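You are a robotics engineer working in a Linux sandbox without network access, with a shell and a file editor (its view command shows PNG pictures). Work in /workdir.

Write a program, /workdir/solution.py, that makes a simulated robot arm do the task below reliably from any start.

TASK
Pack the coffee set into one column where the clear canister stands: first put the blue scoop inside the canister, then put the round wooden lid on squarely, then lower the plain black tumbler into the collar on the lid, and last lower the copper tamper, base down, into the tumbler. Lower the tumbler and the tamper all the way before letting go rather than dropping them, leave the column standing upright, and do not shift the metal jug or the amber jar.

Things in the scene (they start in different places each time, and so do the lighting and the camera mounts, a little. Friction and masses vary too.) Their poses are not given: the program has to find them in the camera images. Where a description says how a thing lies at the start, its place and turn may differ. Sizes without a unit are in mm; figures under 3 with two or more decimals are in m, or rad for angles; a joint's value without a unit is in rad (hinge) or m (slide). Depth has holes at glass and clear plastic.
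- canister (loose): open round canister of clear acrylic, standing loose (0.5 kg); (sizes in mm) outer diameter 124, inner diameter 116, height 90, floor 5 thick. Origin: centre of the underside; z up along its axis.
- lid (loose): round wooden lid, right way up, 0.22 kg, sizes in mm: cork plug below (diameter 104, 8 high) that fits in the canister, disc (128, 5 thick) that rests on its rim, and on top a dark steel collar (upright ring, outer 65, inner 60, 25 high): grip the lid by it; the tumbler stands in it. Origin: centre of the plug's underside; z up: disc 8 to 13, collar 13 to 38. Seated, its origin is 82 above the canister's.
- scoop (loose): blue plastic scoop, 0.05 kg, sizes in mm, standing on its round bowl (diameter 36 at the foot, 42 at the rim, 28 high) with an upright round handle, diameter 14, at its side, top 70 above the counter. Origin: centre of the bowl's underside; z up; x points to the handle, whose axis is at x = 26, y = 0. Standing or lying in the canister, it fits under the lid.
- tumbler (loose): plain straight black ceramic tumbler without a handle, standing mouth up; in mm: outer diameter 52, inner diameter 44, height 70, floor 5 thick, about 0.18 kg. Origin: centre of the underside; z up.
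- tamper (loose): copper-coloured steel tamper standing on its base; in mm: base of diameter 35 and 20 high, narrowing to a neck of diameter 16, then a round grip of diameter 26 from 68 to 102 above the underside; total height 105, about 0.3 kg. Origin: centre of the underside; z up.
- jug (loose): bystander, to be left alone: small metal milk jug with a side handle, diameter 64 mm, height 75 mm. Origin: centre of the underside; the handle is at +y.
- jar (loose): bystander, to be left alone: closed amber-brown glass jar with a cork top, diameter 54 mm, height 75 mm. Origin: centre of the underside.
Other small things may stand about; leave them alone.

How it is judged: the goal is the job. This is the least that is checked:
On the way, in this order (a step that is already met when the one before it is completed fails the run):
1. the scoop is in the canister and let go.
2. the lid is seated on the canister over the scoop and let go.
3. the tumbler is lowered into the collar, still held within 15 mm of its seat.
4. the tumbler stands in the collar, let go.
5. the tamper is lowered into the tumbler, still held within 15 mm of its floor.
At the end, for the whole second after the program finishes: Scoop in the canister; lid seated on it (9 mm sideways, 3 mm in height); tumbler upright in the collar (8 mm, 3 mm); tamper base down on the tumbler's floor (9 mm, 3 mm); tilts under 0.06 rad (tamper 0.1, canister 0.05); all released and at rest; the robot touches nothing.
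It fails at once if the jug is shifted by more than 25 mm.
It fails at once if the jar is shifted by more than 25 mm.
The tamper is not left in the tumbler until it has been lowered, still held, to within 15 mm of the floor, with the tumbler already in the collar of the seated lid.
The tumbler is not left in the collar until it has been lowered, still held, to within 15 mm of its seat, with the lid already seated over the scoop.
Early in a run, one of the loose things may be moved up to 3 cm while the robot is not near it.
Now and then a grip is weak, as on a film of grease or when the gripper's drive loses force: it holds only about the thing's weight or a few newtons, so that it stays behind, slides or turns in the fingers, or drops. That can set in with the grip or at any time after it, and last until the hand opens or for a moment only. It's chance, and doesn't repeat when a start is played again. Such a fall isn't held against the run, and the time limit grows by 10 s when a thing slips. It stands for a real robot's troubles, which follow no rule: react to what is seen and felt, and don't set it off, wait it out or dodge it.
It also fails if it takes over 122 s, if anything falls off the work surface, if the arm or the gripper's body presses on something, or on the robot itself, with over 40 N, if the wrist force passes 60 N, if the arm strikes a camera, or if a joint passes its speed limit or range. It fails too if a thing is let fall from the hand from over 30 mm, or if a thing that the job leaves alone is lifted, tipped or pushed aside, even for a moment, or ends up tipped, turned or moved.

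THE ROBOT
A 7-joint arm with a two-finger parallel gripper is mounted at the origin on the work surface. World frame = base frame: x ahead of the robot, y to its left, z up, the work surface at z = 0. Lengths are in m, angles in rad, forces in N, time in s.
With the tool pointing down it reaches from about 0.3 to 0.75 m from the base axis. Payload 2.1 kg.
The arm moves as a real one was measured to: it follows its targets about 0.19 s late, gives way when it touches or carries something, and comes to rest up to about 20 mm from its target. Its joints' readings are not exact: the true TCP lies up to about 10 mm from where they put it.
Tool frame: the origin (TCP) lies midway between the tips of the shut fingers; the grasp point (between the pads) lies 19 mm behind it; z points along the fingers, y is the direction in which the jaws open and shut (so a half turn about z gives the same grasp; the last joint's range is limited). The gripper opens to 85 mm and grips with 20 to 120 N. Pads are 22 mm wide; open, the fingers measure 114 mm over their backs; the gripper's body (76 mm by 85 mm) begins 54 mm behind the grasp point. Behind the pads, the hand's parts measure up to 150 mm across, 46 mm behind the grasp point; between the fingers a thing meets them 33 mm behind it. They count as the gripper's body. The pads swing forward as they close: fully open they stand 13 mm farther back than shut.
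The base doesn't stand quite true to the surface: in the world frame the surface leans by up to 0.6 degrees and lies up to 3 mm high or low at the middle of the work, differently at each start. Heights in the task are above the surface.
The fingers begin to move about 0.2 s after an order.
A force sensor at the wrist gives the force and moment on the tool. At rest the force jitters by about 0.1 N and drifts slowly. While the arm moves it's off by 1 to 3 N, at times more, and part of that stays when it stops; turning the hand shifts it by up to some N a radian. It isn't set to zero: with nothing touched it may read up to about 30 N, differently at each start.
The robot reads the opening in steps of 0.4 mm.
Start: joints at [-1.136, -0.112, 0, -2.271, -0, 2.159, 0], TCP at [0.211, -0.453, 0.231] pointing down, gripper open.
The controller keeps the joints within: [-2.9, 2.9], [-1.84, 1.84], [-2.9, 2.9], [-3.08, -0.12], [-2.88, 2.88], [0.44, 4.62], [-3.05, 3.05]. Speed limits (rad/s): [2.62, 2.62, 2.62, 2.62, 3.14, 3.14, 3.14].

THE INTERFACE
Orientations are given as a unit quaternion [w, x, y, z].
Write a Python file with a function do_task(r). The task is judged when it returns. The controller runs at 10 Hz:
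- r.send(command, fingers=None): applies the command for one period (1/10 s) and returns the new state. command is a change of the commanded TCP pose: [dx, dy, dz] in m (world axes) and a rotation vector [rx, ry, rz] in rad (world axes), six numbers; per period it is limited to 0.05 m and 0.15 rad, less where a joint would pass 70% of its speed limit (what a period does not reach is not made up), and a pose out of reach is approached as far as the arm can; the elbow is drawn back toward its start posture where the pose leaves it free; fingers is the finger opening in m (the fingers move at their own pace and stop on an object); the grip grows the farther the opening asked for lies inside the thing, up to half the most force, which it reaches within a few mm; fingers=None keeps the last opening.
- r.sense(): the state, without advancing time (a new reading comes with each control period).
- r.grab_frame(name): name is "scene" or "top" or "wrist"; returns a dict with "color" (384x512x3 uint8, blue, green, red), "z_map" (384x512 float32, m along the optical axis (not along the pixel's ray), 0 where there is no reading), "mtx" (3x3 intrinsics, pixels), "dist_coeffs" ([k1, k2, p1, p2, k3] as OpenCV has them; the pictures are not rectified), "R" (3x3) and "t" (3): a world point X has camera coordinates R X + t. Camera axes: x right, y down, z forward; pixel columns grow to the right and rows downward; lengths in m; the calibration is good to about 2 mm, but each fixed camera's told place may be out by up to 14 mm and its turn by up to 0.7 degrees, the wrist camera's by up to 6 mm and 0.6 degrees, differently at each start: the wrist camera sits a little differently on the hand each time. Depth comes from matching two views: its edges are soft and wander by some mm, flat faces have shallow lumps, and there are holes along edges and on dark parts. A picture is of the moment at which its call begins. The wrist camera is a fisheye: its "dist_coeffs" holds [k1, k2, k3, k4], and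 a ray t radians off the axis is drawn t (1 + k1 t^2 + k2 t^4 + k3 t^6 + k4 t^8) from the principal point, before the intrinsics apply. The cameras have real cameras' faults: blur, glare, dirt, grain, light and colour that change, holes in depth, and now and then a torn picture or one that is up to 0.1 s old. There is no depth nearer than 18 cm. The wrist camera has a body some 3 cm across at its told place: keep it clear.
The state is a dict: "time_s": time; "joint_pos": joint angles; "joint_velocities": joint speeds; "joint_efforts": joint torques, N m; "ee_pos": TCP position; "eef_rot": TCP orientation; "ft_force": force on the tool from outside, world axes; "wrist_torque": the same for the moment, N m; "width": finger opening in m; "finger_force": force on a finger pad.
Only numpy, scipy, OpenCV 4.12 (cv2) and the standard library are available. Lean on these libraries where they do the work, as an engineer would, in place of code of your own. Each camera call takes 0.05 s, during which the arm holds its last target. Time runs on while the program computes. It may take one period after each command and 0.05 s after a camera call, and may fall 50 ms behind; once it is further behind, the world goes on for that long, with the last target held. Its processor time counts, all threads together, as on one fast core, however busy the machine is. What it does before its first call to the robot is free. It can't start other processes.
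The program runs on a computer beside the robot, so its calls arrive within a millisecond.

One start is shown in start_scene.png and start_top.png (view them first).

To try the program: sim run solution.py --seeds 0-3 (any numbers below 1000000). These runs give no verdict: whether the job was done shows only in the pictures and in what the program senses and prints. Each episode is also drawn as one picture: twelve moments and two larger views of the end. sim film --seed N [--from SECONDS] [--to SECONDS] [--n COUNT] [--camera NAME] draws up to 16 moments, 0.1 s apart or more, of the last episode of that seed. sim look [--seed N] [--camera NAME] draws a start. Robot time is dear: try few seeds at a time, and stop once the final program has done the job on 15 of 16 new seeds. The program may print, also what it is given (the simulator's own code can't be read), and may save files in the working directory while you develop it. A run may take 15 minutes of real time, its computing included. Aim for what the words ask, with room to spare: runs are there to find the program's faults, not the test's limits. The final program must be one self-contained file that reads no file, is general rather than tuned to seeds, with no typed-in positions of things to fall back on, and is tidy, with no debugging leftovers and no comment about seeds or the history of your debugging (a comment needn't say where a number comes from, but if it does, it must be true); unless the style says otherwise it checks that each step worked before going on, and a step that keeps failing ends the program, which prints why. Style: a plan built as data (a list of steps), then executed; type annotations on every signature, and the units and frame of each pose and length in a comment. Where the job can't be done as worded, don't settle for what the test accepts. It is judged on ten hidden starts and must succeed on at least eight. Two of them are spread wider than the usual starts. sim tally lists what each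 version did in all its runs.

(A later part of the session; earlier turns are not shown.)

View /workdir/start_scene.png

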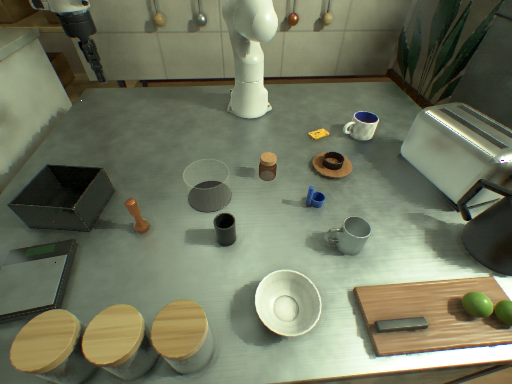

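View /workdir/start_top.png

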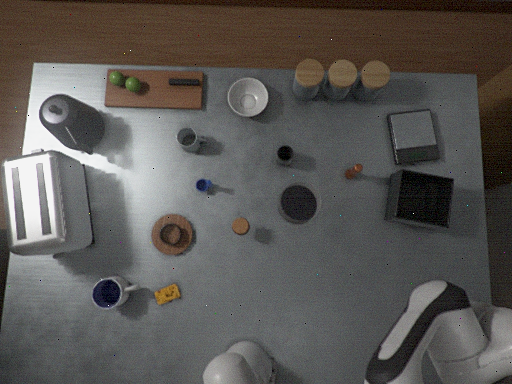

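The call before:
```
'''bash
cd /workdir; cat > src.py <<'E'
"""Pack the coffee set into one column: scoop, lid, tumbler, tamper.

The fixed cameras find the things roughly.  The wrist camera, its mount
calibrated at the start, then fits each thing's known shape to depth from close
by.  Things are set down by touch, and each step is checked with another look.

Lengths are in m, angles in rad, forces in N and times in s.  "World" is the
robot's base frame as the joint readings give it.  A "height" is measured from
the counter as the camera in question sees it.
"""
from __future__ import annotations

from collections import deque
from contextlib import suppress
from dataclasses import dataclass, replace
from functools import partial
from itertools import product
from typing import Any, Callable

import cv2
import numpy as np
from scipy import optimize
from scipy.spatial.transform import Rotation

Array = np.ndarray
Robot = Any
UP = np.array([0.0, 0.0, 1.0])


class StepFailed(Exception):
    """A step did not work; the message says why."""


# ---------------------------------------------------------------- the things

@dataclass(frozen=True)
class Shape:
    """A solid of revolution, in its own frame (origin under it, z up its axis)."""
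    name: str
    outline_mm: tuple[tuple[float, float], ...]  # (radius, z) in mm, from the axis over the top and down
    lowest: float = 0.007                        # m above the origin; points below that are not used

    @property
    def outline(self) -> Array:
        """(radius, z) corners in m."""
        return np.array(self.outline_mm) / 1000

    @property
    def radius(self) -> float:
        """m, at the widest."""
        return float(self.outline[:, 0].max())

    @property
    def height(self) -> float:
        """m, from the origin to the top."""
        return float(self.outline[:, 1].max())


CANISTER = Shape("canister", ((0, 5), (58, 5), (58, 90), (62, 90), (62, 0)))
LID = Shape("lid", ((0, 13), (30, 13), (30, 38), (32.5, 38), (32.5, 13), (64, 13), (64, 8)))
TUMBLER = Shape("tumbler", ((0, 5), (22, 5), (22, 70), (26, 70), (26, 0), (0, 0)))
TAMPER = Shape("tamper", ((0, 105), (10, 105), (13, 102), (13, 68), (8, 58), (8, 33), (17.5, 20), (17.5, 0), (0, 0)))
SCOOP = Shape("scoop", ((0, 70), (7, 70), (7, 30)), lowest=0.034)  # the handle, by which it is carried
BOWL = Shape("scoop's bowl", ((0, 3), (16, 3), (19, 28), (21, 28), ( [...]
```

```text
view 5 [0.60141697 0.20055283]
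   see scoop 0.88 [601.2 200.5  10.6] h -0.3 tilt 0.003 sup 0.97 [-0.0322 -0.0044]
   fallen scoop 0.49 [(array([622., 181.,  32.]), array([-0.25,  0.97,  0.  ]), 0.62), (array([622., 180.,  32.]), array([-0.29,  0.96,  0.01]), 0.65), (array([622., 181.,  32.]), array([-0.36,  0.93,  0.01]), 0.7)]
      -> [-0.36  0.93  0.01] 1.75
   see tumbler 0.60 [495.  270.4  15.5] h 7.7 tilt 0.015 sup 0.70 [-0.0322 -0.0044]
   fallen tumbler 0.72 [(array([511., 266.,  41.]), array([-1.  ,  0.01, -0.  ]), 0.29), (array([512., 267.,  41.]), array([ 1.  , -0.08,  0.05]), 0.31), (array([494., 256.,  40.]), array([-0.03, -1.  ,  0.04]), 0.29)]
   see tamper 0.24 [ 611.7 -100.3    8.7] h -1.1 tilt 0.004 sup 0.94 [-0.0322 -0.0044]
   fallen tamper 0.47 [(array([512., 259.,  28.]), array([-0.03, -1.  ,  0.03]), 0.04), (array([504., 254.,  28.]), array([ 1.  , -0.  ,  0.07]), 0.02), (array([492., 254.,  28.]), array([-1.  ,  0.01,  0.01]), 0.02)]
view 7 [ 0.6585 -0.2725]
   miss scoop 0.14
   fallen scoop 0.00 []
   see tumbler 0.84 [ 664.2 -281.3    8.1] h -0.3 tilt 0.007 sup 0.96 [-0.0214  0.0155]
   fallen tumbler 0.46 [(array([851., -50.,  36.]), array([-0.03, -0.99,  0.17]), 0.29), (array([845., -41.,  36.]), array([-1.  ,  0.01,  0.04]), 0.3), (array([853., -53.,  37.]), array([-0.28, -0.95,  0.1 ]), 0.31)]
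   see tamper 0.60 [ 603.5 -108.5    3.8] h -0.6 tilt 0.008 sup 0.98 [-0.0214  0.0155]
   fallen tamper 0.26 [(array([866., -58.,  28.]), array([-0.01, -1.  ,  0.01]), 0.13)]
view 8 [ 0.66460946 -0.28002591]
   see scoop 0.27 [ 602.7 -110.8    7.9] h 3.7 tilt 0.058 sup 0.98 [-0.021   0.0149]
   fallen scoop 0.00 []
   see tumbler 0.91 [ 663.1 -279.8    7.7] h -0.3 tilt 0.002 sup 0.98 [-0.021   0.0149]
   fallen tumbler 0.34 [(array([850., -45.,  36.]), array([-0.01, -0.99,  0.13]), 0.32), (array([845., -40.,  36.]), array([-1.  ,  0.01, -0.05]), 0.31), (array([850., -46.,  37.]), array([-0.24, -0.97, -0.03]), 0.31)]
   see tamper 0.30 [ 602.7 -107.1    3.1] h -1.1 tilt 0.010 sup 0.99 [-0.021   0.0149]
   fallen tamper 0.18 []
view 10 [ 0.5745 -0.1075]
   see scoop 0.29 [567.7 143.3   5.6] h 0.0 tilt 0.038 sup 0.23 [-0.0268  0.0085]
   fallen scoop 0.55 [(array([570., 148.,  25.]), array([-0.76,  0.64,  0.05]), 0.92), (array([570., 148.,  25.]), array([-0.77,  0.64,  0.05]), 0.89), (array([570., 148.,  25.]), array([-0.76,  0.64,  0.05]), 0.94)]
      -> [-0.76  0.64  0.05] 1.5
   see tumbler 0.39 [459.4  -9.5   7.7] h 3.7 tilt 0.014 sup 0.62 [-0.0268  0.0085]
   fallen tumbler 0.78 [(array([ 578., -217.,   34.]), array([ 0.85, -0.52,  0.04]), 0.95), (array([ 578., -217.,   34.]), array([-0.85,  0.52, -0.04]), 0.96), (array([ 578., -217.,   34.]), array([ 0.85, -0.52,  0.03]), 0.96)]
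      -> [-0.85  0.52 -0.04] 1.91
   see tamper 0.76 [ 607.9 -105.7    8.3] h -0.5 tilt 0.004 sup 0.99 [-0.0268  0.0085]
   fallen tamper 0.18 []
view 11 [ 0.60800492 -0.10438937]
   see scoop 0.28 [566.6 105.2  25.7] h 20.1 tilt 1.273 sup 0.61 [-0.0272  0.0081]
   fallen scoop 0.46 [(array([570., 149.,  25.]), array([-0.77,  0.64,  0.05]), 0.9), (array([570., 149.,  25.]), array([-0.77,  0.64,  0.05]), 0.94), (array([565., 146.,  26.]), array([ 0.51,  0.84, -0.17]), 0.67)]
      -> [-0.77  0.64  0.05] 1.45
   see tumbler 0.34 [457.2 -10.6   7. ] h 3.5 tilt 0.024 sup 0.66 [-0.0272  0.0081]
   fallen tumbler 0.75 [(array([ 578., -217.,   34.]), array([ 0.85, -0.52,  0.03]), 0.98), (array([ 578., -217.,   34.]), array([-0.85,  0.52, -0.03]), 0.98), (array([ 578., -217.,   34.]), array([ 0.85, -0.53,  0.03]), 0.97)]
      -> [ 0.85 -0.52  0.03] 1.88
   see tamper 0.68 [ 607.8 -105.5    7.9] h -0.6 tilt 0.005 sup 0.98 [-0.0272  0.0081]
   fallen tamper 0.17 []
view 14 [0.49958402 0.26741754]
   miss scoop 0.10
   fallen scoop 0.22 []
   see tumbler 0.81 [504.8 266.7  18.1] h 7.7 tilt 0.014 sup 0.74 [-0.0317 -0.0097]
   fallen tumbler 0.81 [(array([489., 266.,  43.]), array([-1.  , -0.03,  0.01]), 0.3), (array([489., 272.,  43.]), array([-0.97,  0.22,  0.01]), 0.3), (array([488., 261.,  43.]), array([-0.96, -0.29, -0.  ]), 0.3)]
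   miss tamper 0.06
   fallen tamper 0.51 [(array([495., 252.,  30.]), array([-1.  ,  0.01, -0.  ]), 0.05), (array([489., 261.,  30.]), array([-0.02, -1.  ,  0.04]), 0.02), (array([490., 274.,  31.]), array([0.01, 1.  , 0.05]), 0.02)]
0 can [427 249] 1.21/0.28 sco [511  63] 2.12/0.72 lid [514 -92] 1.54/0.45 tum [ 565 -203] 2.31/0.97 tam [568 144] 1.73/0.31
1 can [ 517 -260] 1.22/0.24 sco [532 315] 2.18/0.56 lid [364 258] 1.43/0.43 tum [523  21] 2.23/0.89 tam [664 165] 1.84/0.26
2 can [481 114] 1.26/0.27 sco [ 703 -194] 2.18/0.50 lid [ 556 -302] 1.44/0.45 tum [679 255] 2.68/1.33 tam [580  63] 1.70/0.38
3 can [ 361 -314] 1.21/0.30 sco [487 -38] 1.50/0.58 lid [454 234] 1.47/0.40 tum [715  21] 2.48/1.31 tam [ 574 -164] 1.71/0.37
4 can [424 192] 1.27/0.26 sco [559  45] 2.07/0.58 lid [ 505 -329] 1.53/0.42 tum [ 571 -200] 2.14/1.33 tam [661  39] 1.70/0.35
5 can [ 400 -158] 1.28/0.25 sco [ 634 -161] 2.01/0.60 lid [583 246] 1.45/0.39 tum [637  30] 2.42/1.00 tam [646 156] 1.80/0.39
6 can [478 135] 1.30/0.26 sco [ 682 -152] 1.95/0.72 lid [ 472 -236] 1.53/0.43 tum [529   6] 2.16/1.56 tam [ 613 -254] 1.85/0.33
7 can [ 487 -287] 1.21/0.25 sco [586 201] 2.24/0.63 lid [484 264] 1.46/0.38 tum [ 658 -272] 2.60/1.10 tam [ 574 -107] 1.76/0.46
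8 can [352 267] 1.23/0.32 sco [ 682 -179] 2.36/0.57 lid [ 448 -260] 1.45/0.43 tum [517 -65] 2.19/1.03 tam [520  27] 1.59/0.32
9 can [ 553 -167] 1.24/0.34 sco [721 129] 2.01/0.47 lid [385 279] 1.46/0.40 tum [544 231] 2.55/1.27 tam [478  33] 1.48/0.37
10 can [475 261] 1.20/0.27 sco [538 105] 2.19/0.49 lid [ 442 -299] 1.51/0.48 tum [655 237] 2.50/1.39 tam [616 177] 1.83/0.29
11 can [370 273] 1.22/0.30 sco [493  33] 2.05/0.73 lid [ 508 -263] 1.48/0.48 tum [556 351] 2.85/0.89 tam [439 -98] 1.54/0.31
12 can [ 553 -332] 1.17/0.24 sco [604 384] 2.33/0.55 lid [445 240] 1.50/0.39 tum [ 673 -104] 2.36/1.24 tam [466  60] 1.46/0.50
13 can [ 457 -203] 1.29/0.24 sco [634 165] 1.99/0.56 lid [385 351] 1.44/0.38 tum [595 -89] 2.26/1.11 tam [511 -77] 1.36/0.37
14 can [ 574 -251] 1.20/0.24 sco [541  78] 1.63/0.49 lid [385 315] 1.41/0.40 tum [649 210] 2.37/1.27 tam [703 -14] 1.78/0.31
15 can [412 216] 1.24/0.29 sco [649  39] 2.03/0.67 lid [ 508 -344] 1.52/0.40 tum [457 102] 2.19/1.05 tam [616 291] 1.95/0.34
```

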